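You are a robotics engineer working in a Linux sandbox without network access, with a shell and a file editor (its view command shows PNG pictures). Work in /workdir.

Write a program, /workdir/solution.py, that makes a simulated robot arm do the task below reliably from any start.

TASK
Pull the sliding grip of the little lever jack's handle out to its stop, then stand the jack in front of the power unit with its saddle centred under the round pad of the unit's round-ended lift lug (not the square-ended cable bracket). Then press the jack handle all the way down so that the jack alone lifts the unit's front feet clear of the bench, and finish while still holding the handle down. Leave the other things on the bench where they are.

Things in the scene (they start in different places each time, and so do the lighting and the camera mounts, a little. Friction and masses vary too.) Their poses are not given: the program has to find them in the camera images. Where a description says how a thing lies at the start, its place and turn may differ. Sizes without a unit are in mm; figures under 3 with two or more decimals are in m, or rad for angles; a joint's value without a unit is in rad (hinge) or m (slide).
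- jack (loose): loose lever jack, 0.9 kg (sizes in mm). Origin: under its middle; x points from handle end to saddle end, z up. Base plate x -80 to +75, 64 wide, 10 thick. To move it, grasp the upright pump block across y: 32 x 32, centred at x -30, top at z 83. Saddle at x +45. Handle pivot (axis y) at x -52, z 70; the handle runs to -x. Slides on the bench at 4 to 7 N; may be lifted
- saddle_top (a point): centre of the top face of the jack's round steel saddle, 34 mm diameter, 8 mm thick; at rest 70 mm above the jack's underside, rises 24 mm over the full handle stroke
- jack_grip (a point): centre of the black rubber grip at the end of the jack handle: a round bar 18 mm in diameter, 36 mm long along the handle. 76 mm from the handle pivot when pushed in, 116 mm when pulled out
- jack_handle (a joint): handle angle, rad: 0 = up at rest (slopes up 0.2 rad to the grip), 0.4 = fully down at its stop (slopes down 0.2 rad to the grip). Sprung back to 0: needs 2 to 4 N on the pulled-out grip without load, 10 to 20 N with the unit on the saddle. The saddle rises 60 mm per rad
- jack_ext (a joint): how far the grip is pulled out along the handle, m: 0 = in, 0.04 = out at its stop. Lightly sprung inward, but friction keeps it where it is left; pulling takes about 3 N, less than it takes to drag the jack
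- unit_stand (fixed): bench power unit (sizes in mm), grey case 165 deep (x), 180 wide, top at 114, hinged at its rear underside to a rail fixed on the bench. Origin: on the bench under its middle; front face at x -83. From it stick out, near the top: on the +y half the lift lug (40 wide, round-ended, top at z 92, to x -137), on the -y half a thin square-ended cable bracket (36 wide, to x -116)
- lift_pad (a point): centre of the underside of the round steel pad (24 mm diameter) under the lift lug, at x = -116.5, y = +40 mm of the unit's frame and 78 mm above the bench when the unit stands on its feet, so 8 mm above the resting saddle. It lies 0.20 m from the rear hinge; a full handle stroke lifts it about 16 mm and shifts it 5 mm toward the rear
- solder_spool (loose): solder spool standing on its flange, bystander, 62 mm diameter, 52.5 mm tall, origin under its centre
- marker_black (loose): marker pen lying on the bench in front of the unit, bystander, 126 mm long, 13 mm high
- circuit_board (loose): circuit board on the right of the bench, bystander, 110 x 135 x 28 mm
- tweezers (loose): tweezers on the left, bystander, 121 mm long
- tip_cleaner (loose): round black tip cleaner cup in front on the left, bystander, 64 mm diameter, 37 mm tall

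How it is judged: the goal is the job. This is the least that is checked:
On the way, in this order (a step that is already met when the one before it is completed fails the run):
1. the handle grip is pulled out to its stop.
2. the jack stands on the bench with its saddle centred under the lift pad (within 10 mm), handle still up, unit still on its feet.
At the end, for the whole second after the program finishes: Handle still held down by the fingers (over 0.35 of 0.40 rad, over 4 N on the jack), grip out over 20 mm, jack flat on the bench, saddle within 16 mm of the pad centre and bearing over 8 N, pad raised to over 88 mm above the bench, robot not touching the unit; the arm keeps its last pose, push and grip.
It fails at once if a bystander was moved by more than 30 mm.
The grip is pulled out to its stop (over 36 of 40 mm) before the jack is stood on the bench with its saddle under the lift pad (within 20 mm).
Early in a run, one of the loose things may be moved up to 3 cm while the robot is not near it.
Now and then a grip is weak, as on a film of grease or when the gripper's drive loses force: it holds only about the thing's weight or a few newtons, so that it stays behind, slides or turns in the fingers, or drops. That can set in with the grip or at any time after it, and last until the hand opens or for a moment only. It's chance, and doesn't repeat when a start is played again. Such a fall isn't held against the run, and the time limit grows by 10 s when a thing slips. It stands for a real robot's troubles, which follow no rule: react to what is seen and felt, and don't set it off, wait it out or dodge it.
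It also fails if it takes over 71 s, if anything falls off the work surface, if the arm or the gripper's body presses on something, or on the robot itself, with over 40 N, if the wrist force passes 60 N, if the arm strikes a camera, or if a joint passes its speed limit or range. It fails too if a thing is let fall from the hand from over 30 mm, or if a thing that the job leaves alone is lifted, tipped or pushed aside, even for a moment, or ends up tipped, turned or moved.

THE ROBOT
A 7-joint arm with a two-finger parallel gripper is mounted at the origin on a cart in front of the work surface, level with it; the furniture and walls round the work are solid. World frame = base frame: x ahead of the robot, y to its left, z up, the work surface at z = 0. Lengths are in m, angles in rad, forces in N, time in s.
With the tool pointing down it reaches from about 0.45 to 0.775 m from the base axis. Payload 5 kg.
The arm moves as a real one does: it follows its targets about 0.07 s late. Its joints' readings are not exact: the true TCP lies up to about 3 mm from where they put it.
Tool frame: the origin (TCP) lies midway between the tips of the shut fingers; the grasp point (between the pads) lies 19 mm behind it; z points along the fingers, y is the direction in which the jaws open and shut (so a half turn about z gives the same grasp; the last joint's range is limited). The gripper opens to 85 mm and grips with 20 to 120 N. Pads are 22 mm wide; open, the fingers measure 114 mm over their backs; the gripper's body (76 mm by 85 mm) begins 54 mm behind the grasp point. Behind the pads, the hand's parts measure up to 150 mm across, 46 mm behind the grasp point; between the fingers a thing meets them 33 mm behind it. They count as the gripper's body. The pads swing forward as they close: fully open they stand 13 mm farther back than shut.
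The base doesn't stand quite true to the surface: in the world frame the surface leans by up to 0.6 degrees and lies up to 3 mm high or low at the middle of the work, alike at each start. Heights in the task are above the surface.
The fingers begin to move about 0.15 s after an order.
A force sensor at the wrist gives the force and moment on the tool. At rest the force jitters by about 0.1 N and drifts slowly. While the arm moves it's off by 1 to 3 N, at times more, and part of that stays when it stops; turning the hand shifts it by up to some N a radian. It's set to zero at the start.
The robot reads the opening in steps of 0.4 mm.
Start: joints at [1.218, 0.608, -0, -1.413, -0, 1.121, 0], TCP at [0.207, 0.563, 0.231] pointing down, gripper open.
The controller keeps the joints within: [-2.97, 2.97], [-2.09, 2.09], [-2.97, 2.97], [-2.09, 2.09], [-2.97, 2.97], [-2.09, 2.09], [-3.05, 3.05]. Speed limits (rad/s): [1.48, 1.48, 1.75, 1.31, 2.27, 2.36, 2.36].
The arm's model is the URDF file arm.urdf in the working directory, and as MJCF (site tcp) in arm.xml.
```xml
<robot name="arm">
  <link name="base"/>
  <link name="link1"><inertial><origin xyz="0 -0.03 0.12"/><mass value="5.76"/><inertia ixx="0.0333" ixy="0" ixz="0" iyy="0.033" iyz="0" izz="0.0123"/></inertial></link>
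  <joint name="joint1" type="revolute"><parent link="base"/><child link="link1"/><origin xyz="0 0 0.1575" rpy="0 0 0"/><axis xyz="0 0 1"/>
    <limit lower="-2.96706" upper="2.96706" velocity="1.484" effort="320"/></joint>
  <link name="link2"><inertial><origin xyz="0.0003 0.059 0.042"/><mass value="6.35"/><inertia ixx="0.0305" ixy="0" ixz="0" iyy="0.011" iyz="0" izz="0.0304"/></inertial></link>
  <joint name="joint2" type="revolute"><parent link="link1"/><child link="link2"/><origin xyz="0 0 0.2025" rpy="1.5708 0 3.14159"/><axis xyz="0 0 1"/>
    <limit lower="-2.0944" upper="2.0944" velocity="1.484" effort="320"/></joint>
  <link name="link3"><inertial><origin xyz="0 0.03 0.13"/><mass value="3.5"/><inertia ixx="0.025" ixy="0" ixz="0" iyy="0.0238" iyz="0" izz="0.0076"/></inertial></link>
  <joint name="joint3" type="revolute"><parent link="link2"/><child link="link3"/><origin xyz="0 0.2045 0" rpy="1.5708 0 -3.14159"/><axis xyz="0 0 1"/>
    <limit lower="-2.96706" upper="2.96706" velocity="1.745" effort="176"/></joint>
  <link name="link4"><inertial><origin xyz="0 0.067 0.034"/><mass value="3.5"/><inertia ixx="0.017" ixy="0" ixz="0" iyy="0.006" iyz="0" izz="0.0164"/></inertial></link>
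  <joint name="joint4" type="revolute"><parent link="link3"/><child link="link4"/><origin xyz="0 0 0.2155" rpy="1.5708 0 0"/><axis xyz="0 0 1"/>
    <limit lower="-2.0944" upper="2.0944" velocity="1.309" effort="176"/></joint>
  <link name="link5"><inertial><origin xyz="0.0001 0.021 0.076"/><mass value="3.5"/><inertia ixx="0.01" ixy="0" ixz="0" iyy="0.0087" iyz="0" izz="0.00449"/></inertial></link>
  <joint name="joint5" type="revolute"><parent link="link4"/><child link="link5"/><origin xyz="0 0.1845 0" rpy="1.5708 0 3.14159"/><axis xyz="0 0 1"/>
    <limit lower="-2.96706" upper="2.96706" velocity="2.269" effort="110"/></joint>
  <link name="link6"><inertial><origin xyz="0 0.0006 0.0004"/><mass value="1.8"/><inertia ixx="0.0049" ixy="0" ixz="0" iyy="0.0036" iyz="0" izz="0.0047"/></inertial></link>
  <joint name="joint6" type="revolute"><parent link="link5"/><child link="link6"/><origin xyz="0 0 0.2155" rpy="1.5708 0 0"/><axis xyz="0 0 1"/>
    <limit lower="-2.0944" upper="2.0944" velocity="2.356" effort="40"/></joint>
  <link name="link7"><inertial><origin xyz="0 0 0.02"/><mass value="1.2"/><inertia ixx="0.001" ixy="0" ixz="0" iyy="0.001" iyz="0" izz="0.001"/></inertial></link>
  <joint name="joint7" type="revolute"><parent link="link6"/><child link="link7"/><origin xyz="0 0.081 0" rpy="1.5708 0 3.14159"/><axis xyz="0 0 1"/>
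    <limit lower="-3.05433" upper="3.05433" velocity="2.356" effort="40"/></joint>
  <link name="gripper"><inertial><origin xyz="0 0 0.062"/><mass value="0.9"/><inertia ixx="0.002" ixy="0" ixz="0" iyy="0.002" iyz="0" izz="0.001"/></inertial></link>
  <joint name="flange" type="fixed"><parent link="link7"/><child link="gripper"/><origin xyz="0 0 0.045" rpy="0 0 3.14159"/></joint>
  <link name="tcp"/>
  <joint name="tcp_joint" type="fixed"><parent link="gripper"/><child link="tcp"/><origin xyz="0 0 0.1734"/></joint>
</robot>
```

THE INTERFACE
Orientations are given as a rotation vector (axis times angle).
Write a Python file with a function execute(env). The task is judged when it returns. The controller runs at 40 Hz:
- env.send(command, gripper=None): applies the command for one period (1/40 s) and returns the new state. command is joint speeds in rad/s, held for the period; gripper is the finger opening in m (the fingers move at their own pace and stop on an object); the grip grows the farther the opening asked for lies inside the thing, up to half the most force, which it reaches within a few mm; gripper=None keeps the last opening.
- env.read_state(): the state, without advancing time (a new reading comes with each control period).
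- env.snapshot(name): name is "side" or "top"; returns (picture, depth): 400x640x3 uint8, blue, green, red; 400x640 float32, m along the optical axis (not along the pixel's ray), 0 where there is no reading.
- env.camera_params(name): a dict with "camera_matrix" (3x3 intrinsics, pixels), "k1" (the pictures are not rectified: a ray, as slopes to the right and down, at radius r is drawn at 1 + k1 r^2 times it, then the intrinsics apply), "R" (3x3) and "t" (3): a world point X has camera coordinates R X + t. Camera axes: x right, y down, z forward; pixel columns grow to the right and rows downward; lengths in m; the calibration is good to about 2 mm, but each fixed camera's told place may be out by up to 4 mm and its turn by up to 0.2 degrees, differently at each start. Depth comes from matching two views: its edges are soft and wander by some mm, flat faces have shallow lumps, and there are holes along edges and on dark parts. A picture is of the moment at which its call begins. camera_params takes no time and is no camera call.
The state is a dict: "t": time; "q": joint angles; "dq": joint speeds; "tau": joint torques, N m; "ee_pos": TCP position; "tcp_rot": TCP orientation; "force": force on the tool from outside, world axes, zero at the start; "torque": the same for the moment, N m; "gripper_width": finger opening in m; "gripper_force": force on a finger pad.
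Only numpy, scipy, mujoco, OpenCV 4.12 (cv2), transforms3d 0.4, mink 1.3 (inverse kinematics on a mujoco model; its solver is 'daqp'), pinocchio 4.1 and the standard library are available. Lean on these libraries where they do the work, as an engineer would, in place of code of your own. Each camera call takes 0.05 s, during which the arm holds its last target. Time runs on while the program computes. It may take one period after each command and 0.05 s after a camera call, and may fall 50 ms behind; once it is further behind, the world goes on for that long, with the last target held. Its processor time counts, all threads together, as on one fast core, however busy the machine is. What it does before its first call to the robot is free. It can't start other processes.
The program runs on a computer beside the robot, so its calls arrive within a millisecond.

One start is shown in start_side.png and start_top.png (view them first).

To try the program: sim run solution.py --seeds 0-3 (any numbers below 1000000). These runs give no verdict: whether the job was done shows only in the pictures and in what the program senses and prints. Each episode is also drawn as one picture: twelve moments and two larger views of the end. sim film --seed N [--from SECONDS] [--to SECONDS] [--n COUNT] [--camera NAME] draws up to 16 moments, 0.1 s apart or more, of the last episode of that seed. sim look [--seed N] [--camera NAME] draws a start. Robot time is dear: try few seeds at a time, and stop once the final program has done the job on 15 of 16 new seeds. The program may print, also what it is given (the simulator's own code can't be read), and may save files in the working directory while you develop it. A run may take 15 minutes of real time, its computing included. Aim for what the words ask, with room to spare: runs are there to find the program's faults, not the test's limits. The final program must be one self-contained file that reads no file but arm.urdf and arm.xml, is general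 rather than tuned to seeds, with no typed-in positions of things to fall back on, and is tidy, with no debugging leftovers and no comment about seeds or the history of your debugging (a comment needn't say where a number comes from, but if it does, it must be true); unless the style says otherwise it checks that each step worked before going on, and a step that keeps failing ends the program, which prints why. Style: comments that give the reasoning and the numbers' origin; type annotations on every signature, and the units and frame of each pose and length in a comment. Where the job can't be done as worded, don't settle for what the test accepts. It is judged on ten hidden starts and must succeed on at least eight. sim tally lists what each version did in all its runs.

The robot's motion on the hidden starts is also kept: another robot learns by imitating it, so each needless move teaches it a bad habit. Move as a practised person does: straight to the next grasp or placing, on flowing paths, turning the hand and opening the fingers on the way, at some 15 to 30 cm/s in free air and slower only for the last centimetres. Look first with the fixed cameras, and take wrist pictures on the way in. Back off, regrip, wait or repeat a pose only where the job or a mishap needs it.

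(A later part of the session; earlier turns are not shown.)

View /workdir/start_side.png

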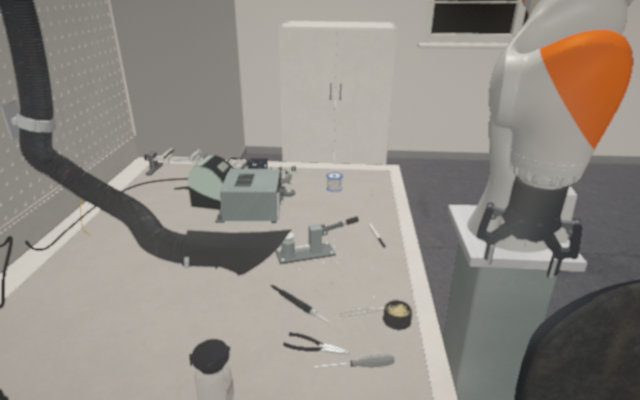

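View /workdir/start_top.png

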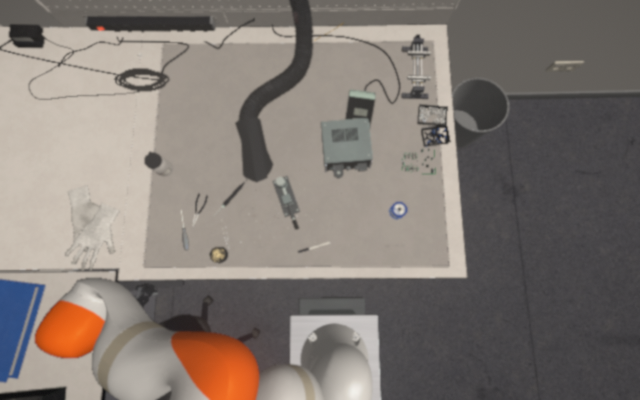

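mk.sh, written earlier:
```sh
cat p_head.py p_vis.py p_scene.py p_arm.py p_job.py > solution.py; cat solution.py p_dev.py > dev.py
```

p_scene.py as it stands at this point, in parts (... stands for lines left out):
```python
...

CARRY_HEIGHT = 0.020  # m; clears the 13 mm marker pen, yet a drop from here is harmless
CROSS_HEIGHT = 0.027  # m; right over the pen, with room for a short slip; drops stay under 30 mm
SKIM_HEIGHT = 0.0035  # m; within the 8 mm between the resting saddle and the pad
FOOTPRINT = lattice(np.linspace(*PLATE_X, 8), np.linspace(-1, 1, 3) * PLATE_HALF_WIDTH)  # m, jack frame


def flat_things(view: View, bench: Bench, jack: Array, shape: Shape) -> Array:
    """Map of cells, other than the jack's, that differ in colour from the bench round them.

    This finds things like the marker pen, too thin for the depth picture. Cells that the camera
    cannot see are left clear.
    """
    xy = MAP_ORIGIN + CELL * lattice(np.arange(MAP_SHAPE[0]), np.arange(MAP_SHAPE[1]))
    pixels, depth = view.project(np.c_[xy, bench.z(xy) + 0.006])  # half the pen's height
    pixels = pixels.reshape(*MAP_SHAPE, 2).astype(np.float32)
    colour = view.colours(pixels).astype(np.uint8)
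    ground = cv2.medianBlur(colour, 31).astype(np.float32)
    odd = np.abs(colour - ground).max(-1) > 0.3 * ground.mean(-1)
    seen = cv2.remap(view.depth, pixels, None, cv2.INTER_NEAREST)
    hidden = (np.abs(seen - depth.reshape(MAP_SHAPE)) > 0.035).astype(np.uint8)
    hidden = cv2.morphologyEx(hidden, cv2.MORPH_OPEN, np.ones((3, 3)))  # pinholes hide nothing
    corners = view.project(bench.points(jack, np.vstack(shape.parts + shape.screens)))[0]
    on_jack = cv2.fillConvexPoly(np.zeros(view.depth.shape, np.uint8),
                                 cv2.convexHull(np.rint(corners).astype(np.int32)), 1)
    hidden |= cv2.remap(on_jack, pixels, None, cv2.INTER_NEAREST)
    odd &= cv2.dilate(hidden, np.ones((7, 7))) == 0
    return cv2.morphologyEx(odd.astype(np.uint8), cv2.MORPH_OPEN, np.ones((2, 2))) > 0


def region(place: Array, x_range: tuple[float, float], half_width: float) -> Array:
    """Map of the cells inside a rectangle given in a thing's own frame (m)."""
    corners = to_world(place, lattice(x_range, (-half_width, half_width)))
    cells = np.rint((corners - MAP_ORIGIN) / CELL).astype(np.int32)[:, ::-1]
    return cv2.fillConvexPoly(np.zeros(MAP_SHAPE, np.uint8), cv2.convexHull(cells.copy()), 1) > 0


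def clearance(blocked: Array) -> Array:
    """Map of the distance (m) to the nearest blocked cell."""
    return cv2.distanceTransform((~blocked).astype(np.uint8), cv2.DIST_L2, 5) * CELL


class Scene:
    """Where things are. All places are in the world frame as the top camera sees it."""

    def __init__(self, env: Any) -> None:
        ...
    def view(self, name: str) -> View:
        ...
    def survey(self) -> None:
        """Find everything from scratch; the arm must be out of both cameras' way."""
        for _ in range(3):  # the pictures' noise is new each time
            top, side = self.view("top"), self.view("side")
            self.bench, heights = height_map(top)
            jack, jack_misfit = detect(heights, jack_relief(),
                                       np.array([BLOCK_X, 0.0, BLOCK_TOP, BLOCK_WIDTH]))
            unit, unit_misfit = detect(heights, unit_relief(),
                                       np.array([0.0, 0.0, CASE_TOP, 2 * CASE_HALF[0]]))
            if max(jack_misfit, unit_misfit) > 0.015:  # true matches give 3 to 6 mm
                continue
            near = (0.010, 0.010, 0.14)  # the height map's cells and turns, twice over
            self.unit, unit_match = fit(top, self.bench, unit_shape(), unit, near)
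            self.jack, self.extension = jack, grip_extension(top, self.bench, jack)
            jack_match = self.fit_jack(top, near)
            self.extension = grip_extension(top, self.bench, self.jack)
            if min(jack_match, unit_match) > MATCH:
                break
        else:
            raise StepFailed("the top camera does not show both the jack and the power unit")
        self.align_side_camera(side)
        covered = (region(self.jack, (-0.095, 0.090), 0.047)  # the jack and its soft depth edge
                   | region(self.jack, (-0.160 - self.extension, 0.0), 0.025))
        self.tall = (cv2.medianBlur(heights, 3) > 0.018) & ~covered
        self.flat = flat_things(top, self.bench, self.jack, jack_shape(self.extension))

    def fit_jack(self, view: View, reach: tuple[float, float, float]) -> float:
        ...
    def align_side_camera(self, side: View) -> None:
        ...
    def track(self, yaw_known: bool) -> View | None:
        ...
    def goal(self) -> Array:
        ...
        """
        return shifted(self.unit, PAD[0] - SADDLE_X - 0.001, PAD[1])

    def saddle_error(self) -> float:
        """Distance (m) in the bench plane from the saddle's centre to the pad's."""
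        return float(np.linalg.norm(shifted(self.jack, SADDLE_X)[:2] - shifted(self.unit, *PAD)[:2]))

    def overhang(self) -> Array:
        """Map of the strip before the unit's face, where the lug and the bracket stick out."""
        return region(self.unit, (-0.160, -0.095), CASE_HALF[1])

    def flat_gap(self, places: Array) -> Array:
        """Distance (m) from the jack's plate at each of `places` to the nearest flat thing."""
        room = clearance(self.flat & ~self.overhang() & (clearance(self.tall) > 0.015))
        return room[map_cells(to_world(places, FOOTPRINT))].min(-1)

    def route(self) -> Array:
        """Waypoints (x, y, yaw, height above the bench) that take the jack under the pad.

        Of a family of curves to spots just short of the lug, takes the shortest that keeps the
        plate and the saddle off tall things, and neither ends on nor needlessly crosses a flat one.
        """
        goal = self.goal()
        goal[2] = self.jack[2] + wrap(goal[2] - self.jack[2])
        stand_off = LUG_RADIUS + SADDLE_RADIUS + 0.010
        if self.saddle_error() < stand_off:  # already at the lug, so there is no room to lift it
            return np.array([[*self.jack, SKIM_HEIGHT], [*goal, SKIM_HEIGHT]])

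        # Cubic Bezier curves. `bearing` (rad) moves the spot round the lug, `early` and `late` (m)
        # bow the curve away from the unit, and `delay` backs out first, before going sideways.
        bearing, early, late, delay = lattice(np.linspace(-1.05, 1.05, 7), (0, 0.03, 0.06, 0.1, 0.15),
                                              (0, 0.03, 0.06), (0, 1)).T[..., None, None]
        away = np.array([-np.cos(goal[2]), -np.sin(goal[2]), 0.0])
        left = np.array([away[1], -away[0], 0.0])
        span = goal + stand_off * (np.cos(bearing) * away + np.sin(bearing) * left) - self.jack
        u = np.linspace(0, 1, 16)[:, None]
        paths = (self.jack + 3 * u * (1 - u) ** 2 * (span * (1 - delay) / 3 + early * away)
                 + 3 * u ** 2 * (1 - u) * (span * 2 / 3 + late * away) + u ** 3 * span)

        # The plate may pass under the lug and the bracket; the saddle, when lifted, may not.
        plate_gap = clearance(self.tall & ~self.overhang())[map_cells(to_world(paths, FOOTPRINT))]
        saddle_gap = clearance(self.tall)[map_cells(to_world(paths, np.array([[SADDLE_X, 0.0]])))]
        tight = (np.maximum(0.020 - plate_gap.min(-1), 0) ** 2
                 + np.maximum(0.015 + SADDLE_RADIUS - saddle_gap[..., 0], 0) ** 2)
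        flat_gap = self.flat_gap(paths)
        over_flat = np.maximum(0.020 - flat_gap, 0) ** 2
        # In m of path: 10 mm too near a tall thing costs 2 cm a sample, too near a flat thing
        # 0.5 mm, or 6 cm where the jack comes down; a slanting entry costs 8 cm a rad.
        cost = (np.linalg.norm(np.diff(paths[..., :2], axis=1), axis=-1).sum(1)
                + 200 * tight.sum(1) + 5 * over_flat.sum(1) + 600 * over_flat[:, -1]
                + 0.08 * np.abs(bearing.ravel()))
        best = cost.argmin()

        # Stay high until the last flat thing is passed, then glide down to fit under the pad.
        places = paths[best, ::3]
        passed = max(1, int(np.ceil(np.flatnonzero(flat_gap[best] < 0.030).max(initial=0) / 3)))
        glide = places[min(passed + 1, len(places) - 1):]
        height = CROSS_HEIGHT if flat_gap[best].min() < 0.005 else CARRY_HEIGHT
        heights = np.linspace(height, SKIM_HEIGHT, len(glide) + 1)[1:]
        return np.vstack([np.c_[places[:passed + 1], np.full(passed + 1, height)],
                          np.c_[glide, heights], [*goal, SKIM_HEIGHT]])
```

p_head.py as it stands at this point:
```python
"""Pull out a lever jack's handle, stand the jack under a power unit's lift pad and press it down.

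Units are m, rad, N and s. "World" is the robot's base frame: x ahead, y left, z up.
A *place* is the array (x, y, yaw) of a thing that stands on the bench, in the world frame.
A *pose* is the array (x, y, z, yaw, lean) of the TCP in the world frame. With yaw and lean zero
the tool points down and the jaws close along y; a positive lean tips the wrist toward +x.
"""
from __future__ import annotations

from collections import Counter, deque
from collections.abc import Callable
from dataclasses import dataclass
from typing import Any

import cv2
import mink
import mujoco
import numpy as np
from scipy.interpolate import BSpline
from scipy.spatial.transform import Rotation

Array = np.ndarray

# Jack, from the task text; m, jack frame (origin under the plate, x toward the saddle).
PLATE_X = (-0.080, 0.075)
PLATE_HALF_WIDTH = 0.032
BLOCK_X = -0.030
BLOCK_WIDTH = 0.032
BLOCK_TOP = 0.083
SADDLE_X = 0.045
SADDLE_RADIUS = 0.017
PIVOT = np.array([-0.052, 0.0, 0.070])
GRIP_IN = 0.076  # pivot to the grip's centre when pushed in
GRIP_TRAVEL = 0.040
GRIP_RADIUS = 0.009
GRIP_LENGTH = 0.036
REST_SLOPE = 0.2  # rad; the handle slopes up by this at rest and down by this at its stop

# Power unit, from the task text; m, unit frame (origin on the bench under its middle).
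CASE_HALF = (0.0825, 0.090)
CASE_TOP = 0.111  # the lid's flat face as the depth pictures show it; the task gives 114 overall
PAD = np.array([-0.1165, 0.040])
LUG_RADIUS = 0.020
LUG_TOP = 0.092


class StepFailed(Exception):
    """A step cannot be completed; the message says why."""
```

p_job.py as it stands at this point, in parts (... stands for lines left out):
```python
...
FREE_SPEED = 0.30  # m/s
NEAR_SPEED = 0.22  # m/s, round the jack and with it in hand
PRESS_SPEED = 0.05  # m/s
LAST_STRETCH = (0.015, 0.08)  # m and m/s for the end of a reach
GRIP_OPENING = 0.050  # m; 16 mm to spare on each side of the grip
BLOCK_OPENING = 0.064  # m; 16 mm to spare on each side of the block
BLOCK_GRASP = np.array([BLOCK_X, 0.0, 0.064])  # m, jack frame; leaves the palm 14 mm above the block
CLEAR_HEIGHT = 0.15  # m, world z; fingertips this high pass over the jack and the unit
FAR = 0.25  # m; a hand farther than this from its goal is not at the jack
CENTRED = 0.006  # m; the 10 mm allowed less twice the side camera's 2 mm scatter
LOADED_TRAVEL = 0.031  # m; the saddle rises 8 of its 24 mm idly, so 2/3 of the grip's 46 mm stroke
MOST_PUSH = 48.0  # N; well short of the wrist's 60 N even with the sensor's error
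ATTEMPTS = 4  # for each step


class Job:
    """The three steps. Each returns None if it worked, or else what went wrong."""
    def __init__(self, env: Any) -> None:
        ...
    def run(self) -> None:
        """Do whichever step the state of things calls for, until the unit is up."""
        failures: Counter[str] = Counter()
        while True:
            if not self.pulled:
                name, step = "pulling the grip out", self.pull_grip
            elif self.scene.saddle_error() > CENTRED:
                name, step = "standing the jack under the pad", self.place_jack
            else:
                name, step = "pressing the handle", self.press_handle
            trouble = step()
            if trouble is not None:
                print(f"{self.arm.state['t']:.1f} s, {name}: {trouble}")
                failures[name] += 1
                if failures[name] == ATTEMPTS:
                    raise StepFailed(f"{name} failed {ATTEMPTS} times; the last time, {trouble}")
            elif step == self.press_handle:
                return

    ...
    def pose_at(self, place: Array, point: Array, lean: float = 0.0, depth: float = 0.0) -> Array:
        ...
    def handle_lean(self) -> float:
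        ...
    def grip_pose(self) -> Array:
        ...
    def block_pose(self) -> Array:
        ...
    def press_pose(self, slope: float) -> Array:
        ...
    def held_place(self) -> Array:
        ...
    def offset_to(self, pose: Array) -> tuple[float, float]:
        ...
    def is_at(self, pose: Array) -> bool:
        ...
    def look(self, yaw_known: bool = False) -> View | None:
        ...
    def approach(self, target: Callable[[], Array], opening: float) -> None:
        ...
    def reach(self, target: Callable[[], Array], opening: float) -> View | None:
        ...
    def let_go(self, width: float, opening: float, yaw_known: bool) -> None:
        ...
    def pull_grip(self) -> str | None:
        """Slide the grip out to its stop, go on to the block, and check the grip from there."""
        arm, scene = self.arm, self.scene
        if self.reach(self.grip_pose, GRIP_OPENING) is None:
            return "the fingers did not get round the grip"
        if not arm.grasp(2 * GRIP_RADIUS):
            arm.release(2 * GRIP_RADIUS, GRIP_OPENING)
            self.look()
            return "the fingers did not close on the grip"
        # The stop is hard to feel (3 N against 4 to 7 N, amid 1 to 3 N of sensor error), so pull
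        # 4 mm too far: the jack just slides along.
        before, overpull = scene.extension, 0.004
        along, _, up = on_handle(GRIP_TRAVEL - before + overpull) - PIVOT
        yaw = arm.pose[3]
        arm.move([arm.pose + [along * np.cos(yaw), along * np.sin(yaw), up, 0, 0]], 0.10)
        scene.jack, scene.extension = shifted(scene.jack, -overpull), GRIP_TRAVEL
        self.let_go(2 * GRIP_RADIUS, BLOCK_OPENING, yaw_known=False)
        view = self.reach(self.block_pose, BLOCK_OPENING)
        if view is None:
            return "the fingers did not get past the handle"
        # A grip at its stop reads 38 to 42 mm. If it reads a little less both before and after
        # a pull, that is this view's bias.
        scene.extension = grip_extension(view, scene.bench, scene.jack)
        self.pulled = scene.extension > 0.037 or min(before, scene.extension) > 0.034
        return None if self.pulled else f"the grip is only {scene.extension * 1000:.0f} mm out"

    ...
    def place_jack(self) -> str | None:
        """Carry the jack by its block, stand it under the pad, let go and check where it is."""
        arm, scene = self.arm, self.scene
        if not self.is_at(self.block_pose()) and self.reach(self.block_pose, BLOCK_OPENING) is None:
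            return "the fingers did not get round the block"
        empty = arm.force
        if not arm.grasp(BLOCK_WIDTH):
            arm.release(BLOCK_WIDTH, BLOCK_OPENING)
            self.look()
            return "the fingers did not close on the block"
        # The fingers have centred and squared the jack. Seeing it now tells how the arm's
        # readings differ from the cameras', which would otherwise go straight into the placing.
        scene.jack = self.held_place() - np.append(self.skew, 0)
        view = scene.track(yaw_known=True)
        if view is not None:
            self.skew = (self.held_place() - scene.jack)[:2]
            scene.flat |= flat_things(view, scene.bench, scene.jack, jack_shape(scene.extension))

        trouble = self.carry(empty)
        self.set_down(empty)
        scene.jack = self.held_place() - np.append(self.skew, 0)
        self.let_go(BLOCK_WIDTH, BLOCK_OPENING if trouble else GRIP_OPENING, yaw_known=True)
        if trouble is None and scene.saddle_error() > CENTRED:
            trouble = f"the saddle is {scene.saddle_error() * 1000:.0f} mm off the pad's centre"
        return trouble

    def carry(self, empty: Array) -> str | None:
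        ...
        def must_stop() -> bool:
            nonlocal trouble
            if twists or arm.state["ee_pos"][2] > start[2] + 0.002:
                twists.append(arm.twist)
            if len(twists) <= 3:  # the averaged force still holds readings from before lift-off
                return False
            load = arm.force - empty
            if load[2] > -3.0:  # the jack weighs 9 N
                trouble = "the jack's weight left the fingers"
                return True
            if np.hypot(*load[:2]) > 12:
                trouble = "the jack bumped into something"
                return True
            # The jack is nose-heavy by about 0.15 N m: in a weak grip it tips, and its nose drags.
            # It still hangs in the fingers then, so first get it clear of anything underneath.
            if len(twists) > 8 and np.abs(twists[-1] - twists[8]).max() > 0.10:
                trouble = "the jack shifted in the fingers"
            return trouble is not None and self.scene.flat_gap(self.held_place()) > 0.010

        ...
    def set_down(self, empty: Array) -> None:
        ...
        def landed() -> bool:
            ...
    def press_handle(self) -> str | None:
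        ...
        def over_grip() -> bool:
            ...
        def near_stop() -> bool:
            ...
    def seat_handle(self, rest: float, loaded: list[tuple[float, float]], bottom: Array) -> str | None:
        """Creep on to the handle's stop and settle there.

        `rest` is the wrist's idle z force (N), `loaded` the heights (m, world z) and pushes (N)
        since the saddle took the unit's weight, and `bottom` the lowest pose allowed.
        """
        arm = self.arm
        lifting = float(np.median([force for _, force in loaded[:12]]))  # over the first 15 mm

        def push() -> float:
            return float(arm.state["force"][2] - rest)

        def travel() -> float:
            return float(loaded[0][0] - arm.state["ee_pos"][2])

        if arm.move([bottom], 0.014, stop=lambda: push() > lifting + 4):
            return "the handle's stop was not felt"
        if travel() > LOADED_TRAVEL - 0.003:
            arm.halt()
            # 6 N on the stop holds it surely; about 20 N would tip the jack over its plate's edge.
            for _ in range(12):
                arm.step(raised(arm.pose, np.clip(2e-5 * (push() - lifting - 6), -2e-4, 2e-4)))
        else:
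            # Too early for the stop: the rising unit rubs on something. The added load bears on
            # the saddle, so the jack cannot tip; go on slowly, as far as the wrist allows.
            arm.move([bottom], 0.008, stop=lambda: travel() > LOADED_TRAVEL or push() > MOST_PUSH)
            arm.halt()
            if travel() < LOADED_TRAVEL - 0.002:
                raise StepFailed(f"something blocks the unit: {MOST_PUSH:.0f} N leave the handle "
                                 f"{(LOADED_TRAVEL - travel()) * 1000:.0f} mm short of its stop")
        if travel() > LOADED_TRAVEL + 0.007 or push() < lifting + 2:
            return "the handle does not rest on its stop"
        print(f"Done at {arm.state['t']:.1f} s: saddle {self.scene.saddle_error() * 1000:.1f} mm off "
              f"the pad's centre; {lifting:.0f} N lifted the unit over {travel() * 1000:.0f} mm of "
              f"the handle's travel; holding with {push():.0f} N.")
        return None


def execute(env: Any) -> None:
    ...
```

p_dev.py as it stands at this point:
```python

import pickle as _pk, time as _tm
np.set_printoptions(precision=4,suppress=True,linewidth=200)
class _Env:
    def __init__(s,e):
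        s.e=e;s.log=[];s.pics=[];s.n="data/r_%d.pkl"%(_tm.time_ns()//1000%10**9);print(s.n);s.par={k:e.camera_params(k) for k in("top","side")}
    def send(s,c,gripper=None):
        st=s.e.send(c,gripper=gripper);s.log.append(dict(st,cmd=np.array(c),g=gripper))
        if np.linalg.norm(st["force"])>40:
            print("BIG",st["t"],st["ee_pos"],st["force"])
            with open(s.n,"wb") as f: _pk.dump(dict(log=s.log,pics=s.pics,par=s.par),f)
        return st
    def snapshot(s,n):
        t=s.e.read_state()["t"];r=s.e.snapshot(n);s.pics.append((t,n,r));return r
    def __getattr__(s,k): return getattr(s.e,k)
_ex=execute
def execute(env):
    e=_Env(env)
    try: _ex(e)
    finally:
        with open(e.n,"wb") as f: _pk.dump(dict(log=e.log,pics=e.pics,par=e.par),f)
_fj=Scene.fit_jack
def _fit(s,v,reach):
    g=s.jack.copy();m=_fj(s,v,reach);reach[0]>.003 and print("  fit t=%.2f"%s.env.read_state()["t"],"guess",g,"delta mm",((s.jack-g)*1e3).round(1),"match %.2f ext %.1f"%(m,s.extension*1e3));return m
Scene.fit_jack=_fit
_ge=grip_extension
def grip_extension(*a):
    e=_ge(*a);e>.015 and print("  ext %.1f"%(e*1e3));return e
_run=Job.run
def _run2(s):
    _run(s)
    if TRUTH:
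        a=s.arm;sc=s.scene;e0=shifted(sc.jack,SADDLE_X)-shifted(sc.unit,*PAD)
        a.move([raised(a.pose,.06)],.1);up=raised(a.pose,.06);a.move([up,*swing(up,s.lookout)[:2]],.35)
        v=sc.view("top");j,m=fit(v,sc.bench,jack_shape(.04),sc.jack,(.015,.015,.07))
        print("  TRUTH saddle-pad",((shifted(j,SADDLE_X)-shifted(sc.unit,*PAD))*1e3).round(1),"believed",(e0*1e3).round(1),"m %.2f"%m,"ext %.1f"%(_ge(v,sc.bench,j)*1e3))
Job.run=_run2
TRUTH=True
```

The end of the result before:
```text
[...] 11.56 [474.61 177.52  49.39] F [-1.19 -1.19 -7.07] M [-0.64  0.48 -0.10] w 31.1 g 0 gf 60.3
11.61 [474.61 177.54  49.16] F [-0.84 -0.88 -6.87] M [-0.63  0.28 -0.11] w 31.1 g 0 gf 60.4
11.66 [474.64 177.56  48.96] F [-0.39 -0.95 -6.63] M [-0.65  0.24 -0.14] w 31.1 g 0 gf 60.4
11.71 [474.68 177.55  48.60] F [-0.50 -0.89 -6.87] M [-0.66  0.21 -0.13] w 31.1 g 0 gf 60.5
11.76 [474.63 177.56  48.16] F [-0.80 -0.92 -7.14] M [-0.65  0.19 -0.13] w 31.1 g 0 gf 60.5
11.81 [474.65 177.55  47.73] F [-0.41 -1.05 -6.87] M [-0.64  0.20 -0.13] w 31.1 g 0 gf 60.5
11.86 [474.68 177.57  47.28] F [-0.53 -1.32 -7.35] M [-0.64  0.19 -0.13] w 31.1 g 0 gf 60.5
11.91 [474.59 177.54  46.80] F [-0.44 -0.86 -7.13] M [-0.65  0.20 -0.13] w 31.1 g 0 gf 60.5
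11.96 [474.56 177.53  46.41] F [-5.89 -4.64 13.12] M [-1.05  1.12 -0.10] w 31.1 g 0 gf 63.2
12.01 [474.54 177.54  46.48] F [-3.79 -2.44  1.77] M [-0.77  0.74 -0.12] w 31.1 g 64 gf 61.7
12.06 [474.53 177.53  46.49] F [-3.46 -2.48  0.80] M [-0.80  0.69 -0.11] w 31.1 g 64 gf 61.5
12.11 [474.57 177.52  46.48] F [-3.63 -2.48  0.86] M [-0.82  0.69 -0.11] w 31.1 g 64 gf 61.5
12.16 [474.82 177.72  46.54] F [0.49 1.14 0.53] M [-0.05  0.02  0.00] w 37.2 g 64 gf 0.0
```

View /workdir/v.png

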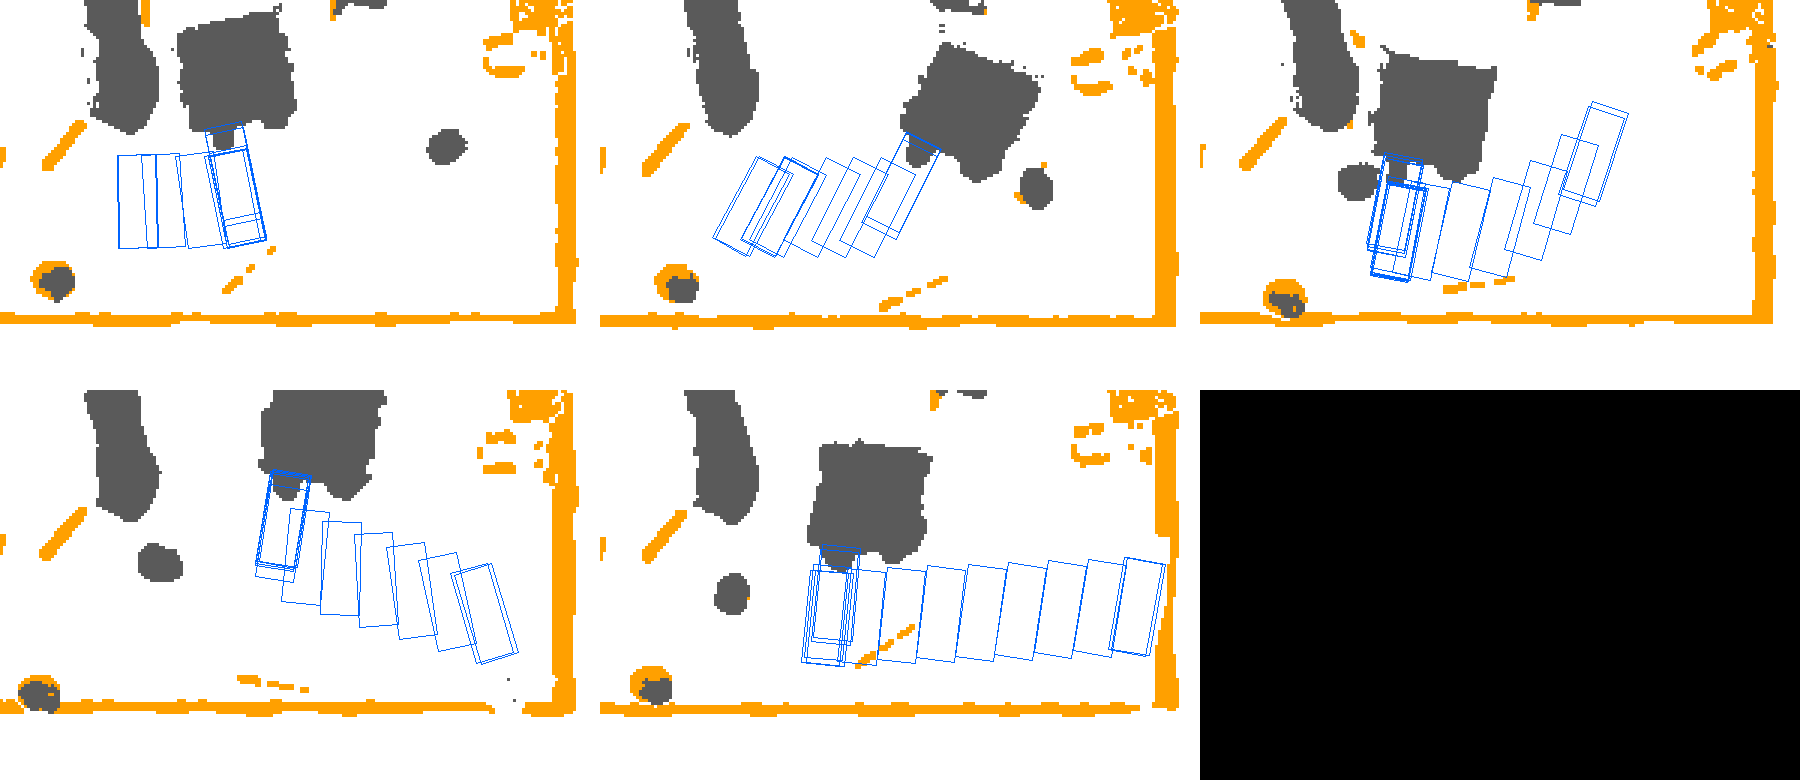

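```bash
cd /workdir; python3 - <<'E'
import pickle,cv2,numpy as np
o=pickle.load(open("data/r_587567131.pkl","rb"))
P=o["pics"];print([(i,round(t,2),n) for i,(t,n,_) in enumerate(P)])
f=lambda i,x,y,w,h:cv2.resize(P[i][2][0][y:y+h,x:x+w],None,fx=7,fy=7,interpolation=cv2.INTER_LANCZOS4)
T=[f(0,255,160,85,75),f(len(P)-1,255,160,85,75),f(1,275,210,85,75),f(7,275,210,85,75),f(10,275,210,85,75),f(12,275,210,85,75)]
cv2.imwrite("v.png",np.vstack([np.hstack(T[:3]),np.hstack(T[3:])]))
E
```

View /workdir/v.png

```text
[(0, 0.0, 'top'), (1, 0.05, 'side'), (2, 2.81, 'side'), (3, 3.78, 'side'), (4, 4.96, 'side'), (5, 6.03, 'side'), (6, 6.53, 'side'), (7, 9.21, 'side'), (8, 9.51, 'side'), (9, 10.01, 'side'), (10, 12.16, 'side'), (11, 12.66, 'side'), (12, 13.78, 'side'), (13, 19.21, 'top')]
```

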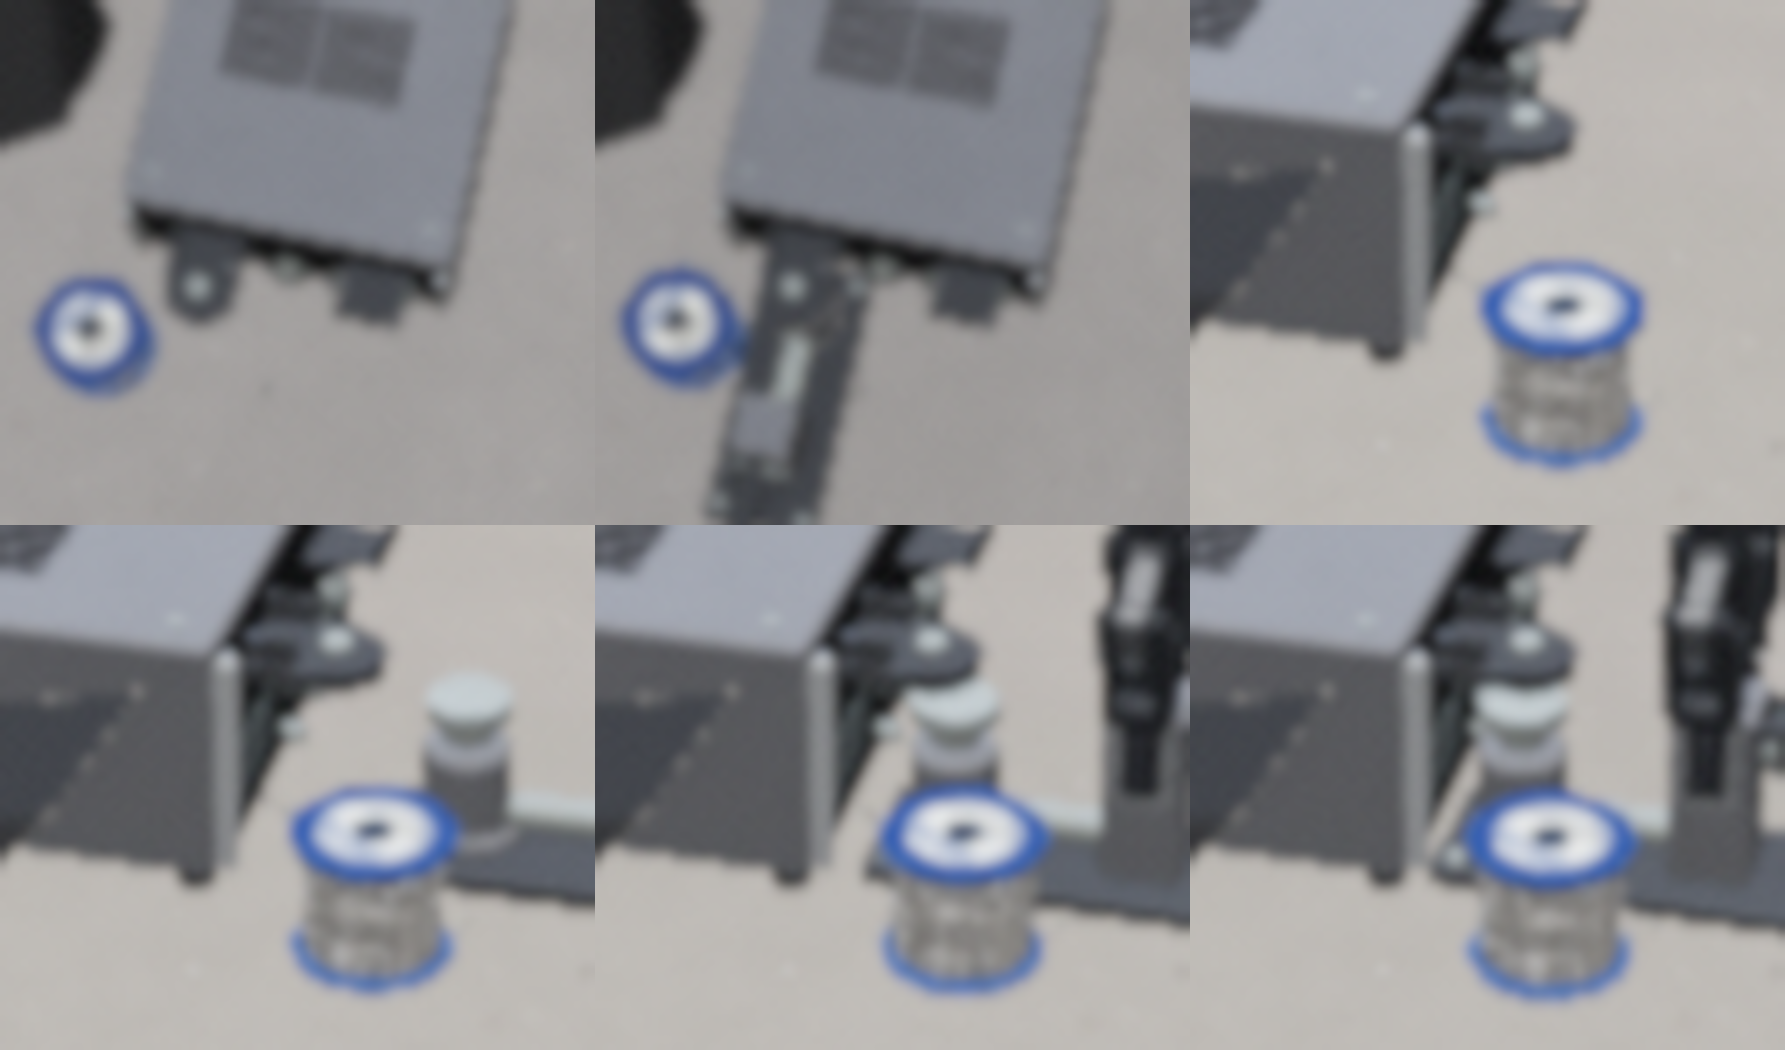

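```bash
cd /workdir; for s in $(seq 100 141); do sim look --seed $s --camera top; done | awk '{print $2}' > looks.txt; python3 - <<'E'
import cv2,numpy as np
T=[]
for i,f in enumerate(open("looks.txt").read().split()):
    t=cv2.resize(cv2.imread(f)[105:285,205:445],None,fx=1.35,fy=1.35,interpolation=cv2.INTER_CUBIC);cv2.putText(t,str(100+i),(3,14),0,.5,(0,0,255),1);T.append(t)
cv2.imwrite("v.png",np.vstack([np.hstack(T[i:i+6]) for i in range(0,42,6)]))
E
```

View /workdir/v.png

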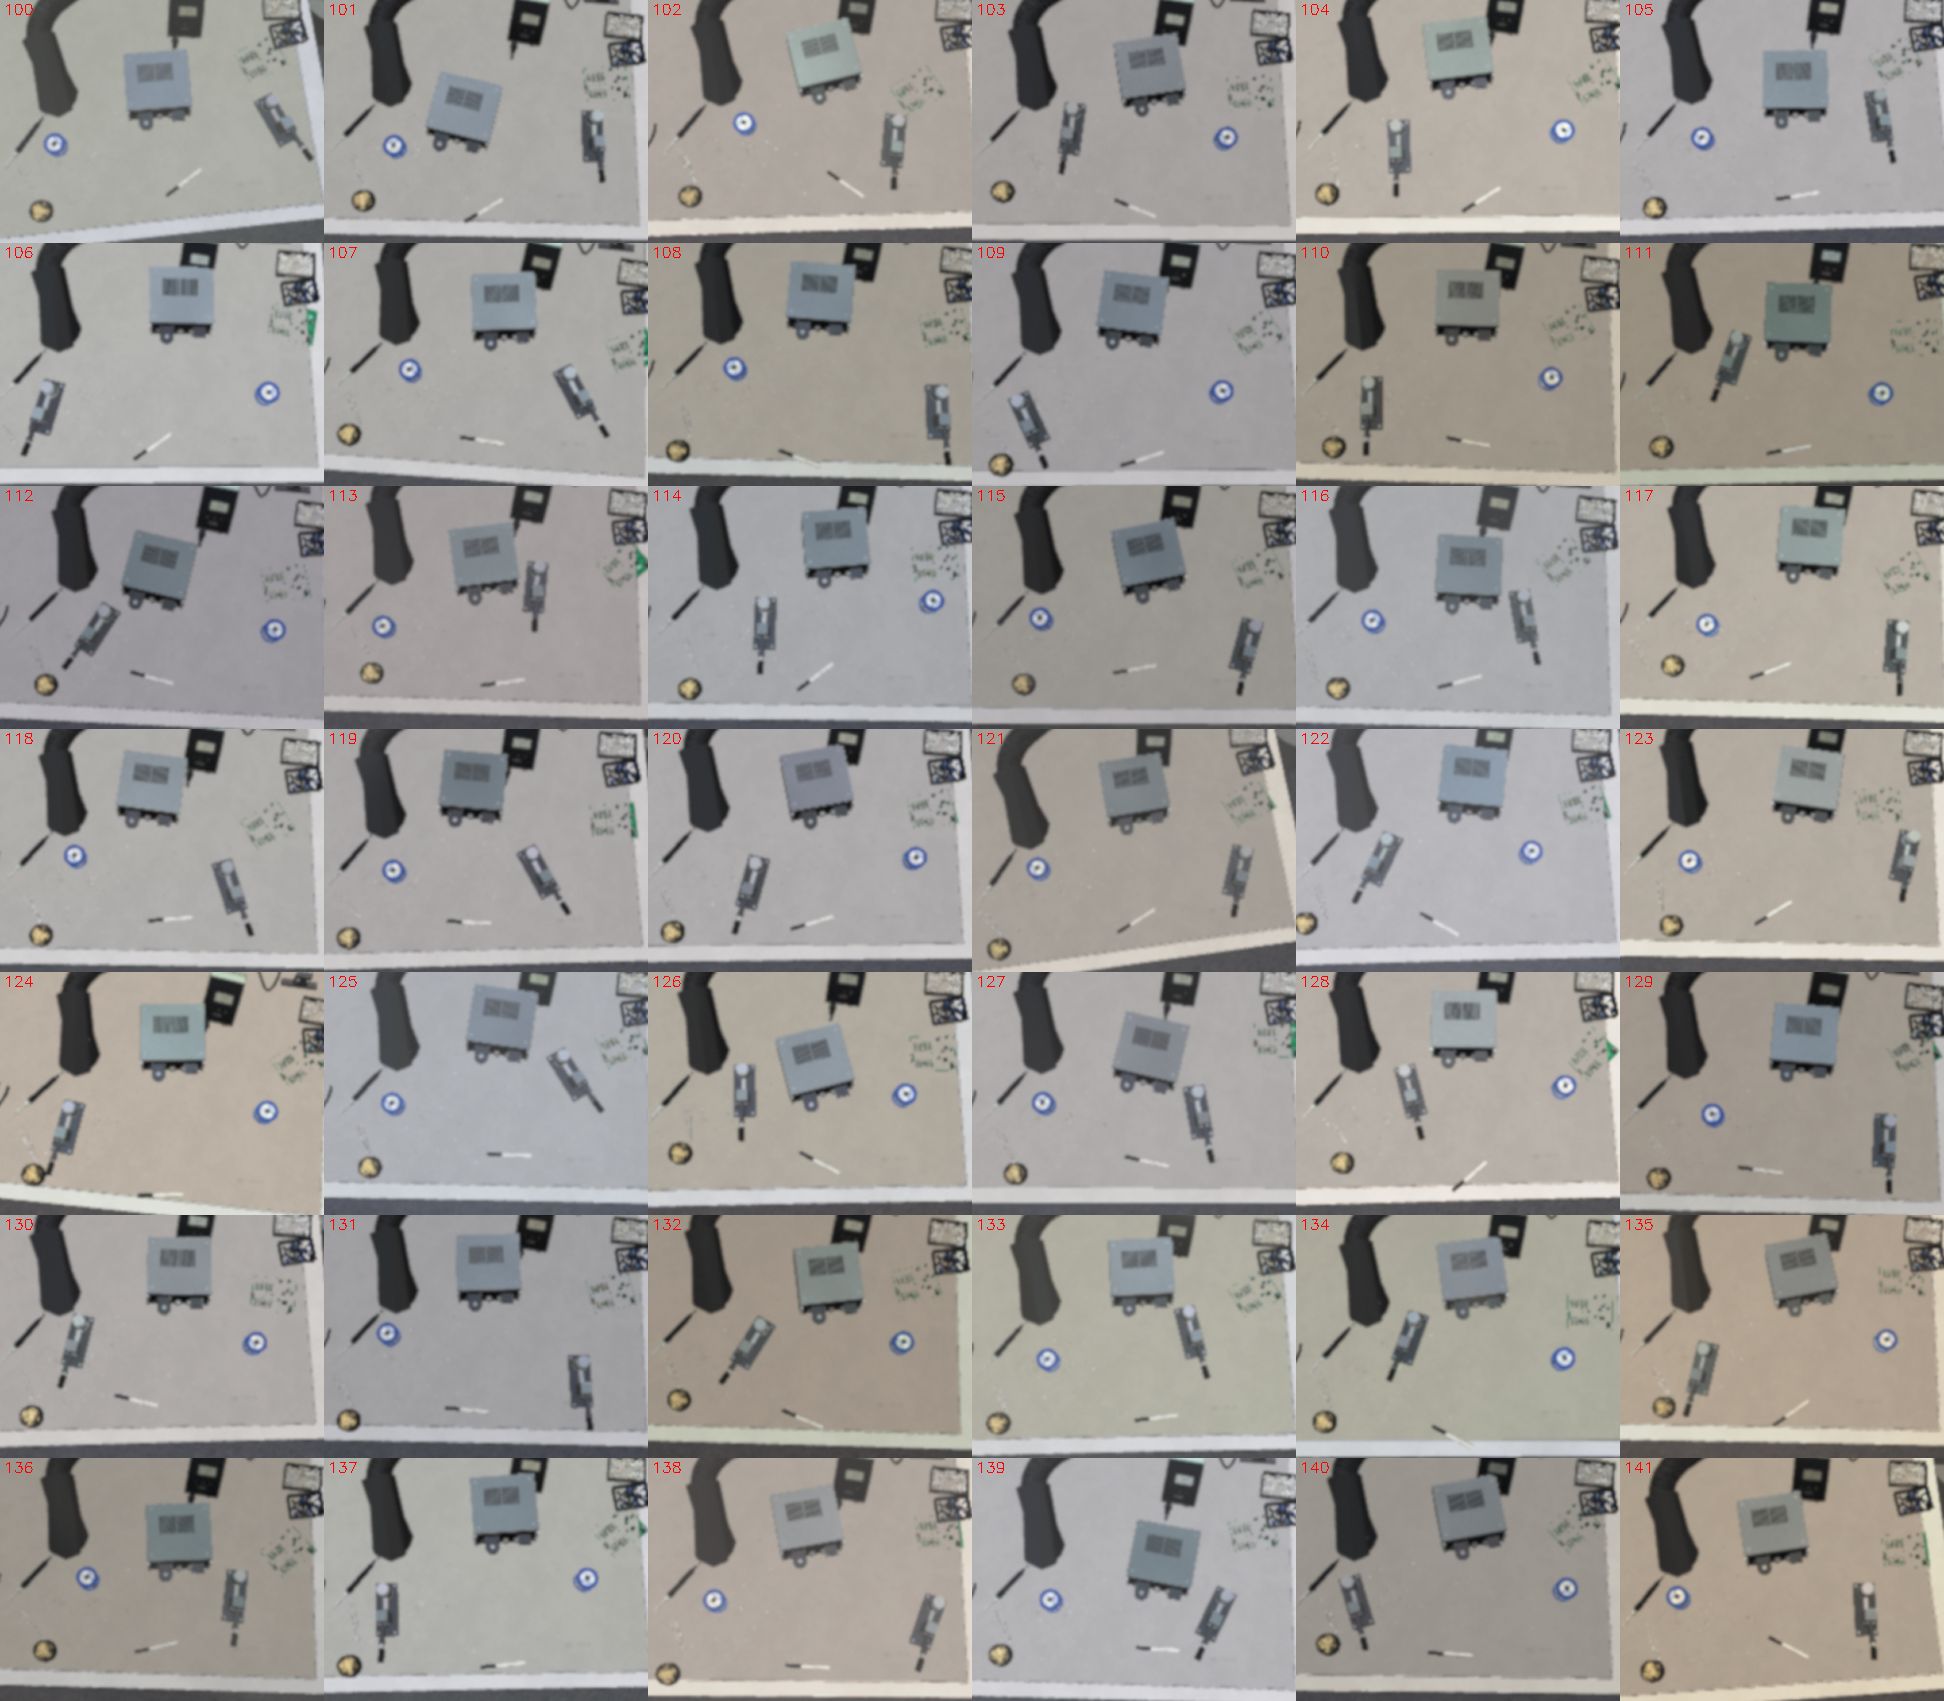

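```bash
cd /workdir; python3 - <<'E'
s=open("p_scene.py").read()
s=s.replace("\n\n\ndef flat_things","""
HAND = np.vstack([lattice((BLOCK_X - 0.025, BLOCK_X + 0.025), np.linspace(-0.075, 0.075, 7)),
                  lattice((BLOCK_X + 0.040,), (-0.04, 0.0, 0.04))])  # m, jack frame; seen from above
CENTRED = 0.006  # m; the 10 mm allowed less twice the side camera's 2 mm scatter


def flat_things""",1)
s=s.replace('''def clearance(blocked: Array) -> Array:
    """Map of the distance (m) to the nearest blocked cell."""
    return cv2.distanceTransform((~blocked).astype(np.uint8), cv2.DIST_L2, 5) * CELL
''','''def gaps(blocked: Array, places: Array, points: Array) -> Array:
    """Distance (m) to the nearest blocked map cell from a thing's own points, at each of its places."""
    room = cv2.distanceTransform((~blocked).astype(np.uint8), cv2.DIST_L2, 5) * CELL
    index = (to_world(places, points) - MAP_ORIGIN) / CELL
    return map_coordinates(room, np.moveaxis(index, -1, 0), order=1, mode="nearest")
''')
s=s.replace("""        self.tall = (cv2.medianBlur(heights, 3) > 0.018) & ~covered
""","""        heights = np.where(covered, 0, cv2.medianBlur(heights, 3))
        self.tall = heights > 0.018  # in the way of the carried jack
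        self.high = heights > 0.060  # in the way of the hand
""")
a=s.index("    def goal");b=s.index("    def route")
s=s[:a]+'''    def overhang(self) -> Array:
        """Map of the strip before the unit's face, where the lug and the bracket stick out."""
        return region(self.unit, (-0.150, -0.095), 0.068)

    def bystander_gaps(self, places: Array) -> Array:
        """Distance (m) from each `FOOTPRINT` point to anything but the unit, for each of `places`."""
        fringe = cv2.dilate(self.tall.astype(np.uint8), np.ones((7, 7))) > 0  # a tall thing's sides
        unit = self.overhang() | region(self.unit, (-0.097, 0.100), CASE_HALF[1] + 0.015)
        return gaps((self.tall | self.flat & ~fringe) & ~unit, places, FOOTPRINT)

    def goal(self) -> Array:
        """The jack's place with its saddle under the pad.

        That is square to the unit, or turned and shifted a little if a bystander is within 10 mm.
        Centred, the plate's nose is only 3.5 mm from the unit's face, so the saddle is held back
        by 1 mm, or as far as keeps the nose's corner 2.5 mm off.
        """
        turn, left = lattice((0, -0.07, 0.07, -0.14, 0.14), (0, -0.003, 0.003)).T
        nose = (PLATE_X[1] - SADDLE_X) * np.cos(turn) + PLATE_HALF_WIDTH * np.abs(np.sin(turn))
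        back = np.maximum(0.001, nose + 0.0025 - (-PAD[0] - CASE_HALF[0]))
        places = np.array([shifted(shifted(self.unit, PAD[0] - b, PAD[1] + y, t), -SADDLE_X)
                           for b, y, t in zip(back, left, turn)])
        crowding = np.maximum(0.010 - self.bystander_gaps(places).min(1), 0)
        return places[(crowding + 0.3 * np.hypot(back, left) + 0.005 * np.abs(turn)).argmin()]

    def saddle_error(self, place: Array) -> float:
        """Distance (m) in the bench plane from the saddle of a jack at `place` to the pad's centre."""
        return float(np.linalg.norm(shifted(place, SADDLE_X)[:2] - shifted(self.unit, *PAD)[:2]))

    def is_placed(self) -> bool:
        """Whether the saddle is centred, or nearly as well as a crowded goal lets it be."""
        return self.saddle_error(self.jack) < max(CENTRED, self.saddle_error(self.goal()) + 0.003)

    def draw_back(self) -> float:
        """How far (m) the jack should slide back to give the hand 10 mm of room at its block."""
        distances = np.arange(0.0, 0.061, 0.005)
        places = np.array([shifted(self.jack, -distance) for distance in distances])
        room = np.minimum(gaps(self.high, places, HAND).min(1), 0.010)
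        rear = FOOTPRINT[:, 0] == PLATE_X[0]
        free = np.minimum.accumulate(self.bystander_gaps(places)[:, rear].min(1)) > 0.015
        return float(distances[np.where(free, room, 0).argmax()])

'''+s[b:]
s=s.replace("if self.saddle_error() < stand_off","if self.saddle_error(self.jack) < stand_off")
a=s.index("        plate_gap = clearance");b=s.index("        over_flat =")
s=s[:a]+'''        plate_gap = gaps(self.tall & ~self.overhang(), paths, FOOTPRINT).min(-1)
        saddle_gap = gaps(self.tall, paths, np.array([[SADDLE_X, 0.0]]))[..., 0] - SADDLE_RADIUS
        tight = np.maximum(0.020 - plate_gap, 0) ** 2 + np.maximum(0.015 - saddle_gap, 0) ** 2
        flat_gap = self.bystander_gaps(paths).min(-1)
'''+s[b:]
open("p_scene.py","w").write(s)
s=open("p_head.py").read().replace("from scipy.spatial","from scipy.ndimage import map_coordinates\nfrom scipy.spatial");open("p_head.py","w").write(s)
s=open("p_job.py").read()
s=s.replace("CENTRED = 0.006  # m; the 10 mm allowed less twice the side camera's 2 mm scatter\n","")
s=s.replace("elif self.scene.saddle_error() > CENTRED:","elif not self.scene.is_placed():").replace("and scene.saddle_error() > CENTRED:","and not scene.is_placed():")
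s=s.replace("""            trouble = f"the saddle is {scene.saddle_error() * 1000:.0f} mm off the pad's centre\"""","""            trouble = f"the saddle is {scene.saddle_error(scene.jack) * 1000:.0f} mm off centre\"""")
s=s.replace("""        print(f"Done at {arm.state['t']:.1f} s: saddle {self.scene.saddle_error() * 1000:.1f} mm off "
              f"the pad's centre; {lifting:.0f} N lifted the unit over {travel() * 1000:.0f} mm of "
              f"the handle's travel; holding with {push():.0f} N.")""","""        error = self.scene.saddle_error(self.scene.jack)
        print(f"Done at {arm.state['t']:.1f} s: saddle {error * 1000:.1f} mm off centre; "
              f"{lifting:.0f} N lifted the unit over {travel() * 1000:.0f} mm of the grip's travel; "
              f"holding with {push():.0f} N.")""")
s=s.replace("self.scene.flat_gap(self.held_place()) > 0.010","self.scene.bystander_gaps(self.held_place()).min() > 0.010")
a=s.index("        # The stop is hard to feel");b=s.index("        view = self.reach(self.block_pose, BLOCK_OPENING)")
s=s[:a]+'''        # The stop is hard to feel (3 N against 4 to 7 N, amid 1 to 3 N of sensor error), so pull
        # 4 mm too far: the jack just slides along. The same pull draws it out of a tight spot.
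        before = scene.extension
        scene.jack, scene.extension = shifted(scene.jack, -max(0.004, scene.draw_back())), GRIP_TRAVEL
        end = self.pose_at(scene.jack, on_handle(GRIP_IN + GRIP_TRAVEL))
        pull = end - self.pose_at(start, on_handle(GRIP_IN + before))
        at_stop = self.pose_at(start, on_handle(GRIP_IN + GRIP_TRAVEL)) - end + pull
        arm.move([arm.pose + at_stop, arm.pose + pull], 0.10)
        self.let_go(2 * GRIP_RADIUS, BLOCK_OPENING, yaw_known=False)
        if scene.draw_back() > 0.015:
            return "the jack still stands too close to its neighbours for the hand"
'''+s[b:]
a=s.index("        before = scene.extension\n");b=s.index("        self.let_go(2 * GRIP_RADIUS")
s=s[:a]+'''        before, slide = scene.extension, max(0.004, scene.draw_back())
        along, _, up = on_handle(GRIP_TRAVEL - before) - PIVOT
        ahead = np.array([np.cos(arm.pose[3]), np.sin(arm.pose[3]), 0, 0, 0])
        at_stop = raised(arm.pose + along * ahead, up)
        arm.move([at_stop, at_stop - slide * ahead], 0.10)
        scene.jack, scene.extension = shifted(scene.jack, -slide), GRIP_TRAVEL
'''+s[b:]
s=s.replace('''        if scene.draw_back() > 0.015:
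''','''        if scene.draw_back() > 0.015:
''')
open("p_job.py","w").write(s)
s=open("p_dev.py").read().replace("reach[0]>.003 and print","VERB and reach[0]>.003 and print")+'''
VERB=False
_db=Scene.draw_back
def _db2(s):
    d=_db(s);print("  draw_back %.3f gap %.3f"%(d,gaps(s.high,s.jack,HAND).min()),"goal",(s.goal()-shifted(s.unit,PAD[0]-SADDLE_X,PAD[1])).round(4));return d
Scene.draw_back=_db2
'''
open("p_dev.py","w").write(s)
E
sh mk.sh; python3 - <<'E'
import pickle,glob,time,numpy as np
exec(open("t6.py").read().split("tiles=[]")[0])
np.set_printoptions(precision=4,suppress=True)
for f in sorted(glob.glob("data/r_*")):
    sc=Scene(E(pickle.load(open(f,"rb"))));t=time.process_time();r=sc.route();t=time.process_time()-t
    print(f,sc.goal()-shifted(sc.unit,PAD[0]-SADDLE_X,PAD[1]),sc.draw_back(),r[:,3].max(),round(t*1e3))
E
```

```text
data/r_122319701.pkl [-0.001   0.0002  0.    ] 0.0 0.02 26
data/r_141824532.pkl [-0.001   0.0001  0.    ] 0.0 0.027 25
data/r_205622961.pkl [-0.001   0.0002  0.    ] 0.0 0.02 24
data/r_328816557.pkl [-0.001  -0.0002  0.    ] 0.0 0.02 18
data/r_541839821.pkl [-0.001   0.0001  0.    ] 0.0 0.02 17
data/r_541839830.pkl [-0.001   0.0002  0.    ] 0.0 0.02 24
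data/r_541839868.pkl [-0.001  -0.0002  0.    ] 0.0 0.02 14
data/r_587486186.pkl [-0.0009  0.0004  0.    ] 0.0 0.02 14
data/r_587490354.pkl [-0.001   0.0002  0.    ] 0.0 0.02 24
data/r_587567131.pkl [-0.0016 -0.0028  0.    ] 0.0 0.027 25
data/r_754963900.pkl [-0.001   0.0001  0.    ] 0.0 0.027 25
data/r_754963924.pkl [-0.001  -0.0002  0.    ] 0.0 0.02 14
data/r_754964879.pkl [-0.001   0.0001  0.    ] 0.0 0.02 17
data/r_754966927.pkl [-0.001   0.0002  0.    ] 0.0 0.02 20
data/r_932660554.pkl [-0.001   0.0002  0.    ] 0.0 0.02 14
data/r_932665304.pkl [-0.001  -0.0002  0.    ] 0.0 0.02 14
data/r_932701923.pkl [-0.001   0.0001  0.    ] 0.0 0.027 14
data/r_932705715.pkl [-0.001   0.0001  0.    ] 0.0 0.02 14
data/r_962215861.pkl [-0.001   0.0001  0.    ] 0.0 0.02 15
data/r_963856044.pkl [-0.001  -0.0001  0.    ] 0.0 0.02 14
```

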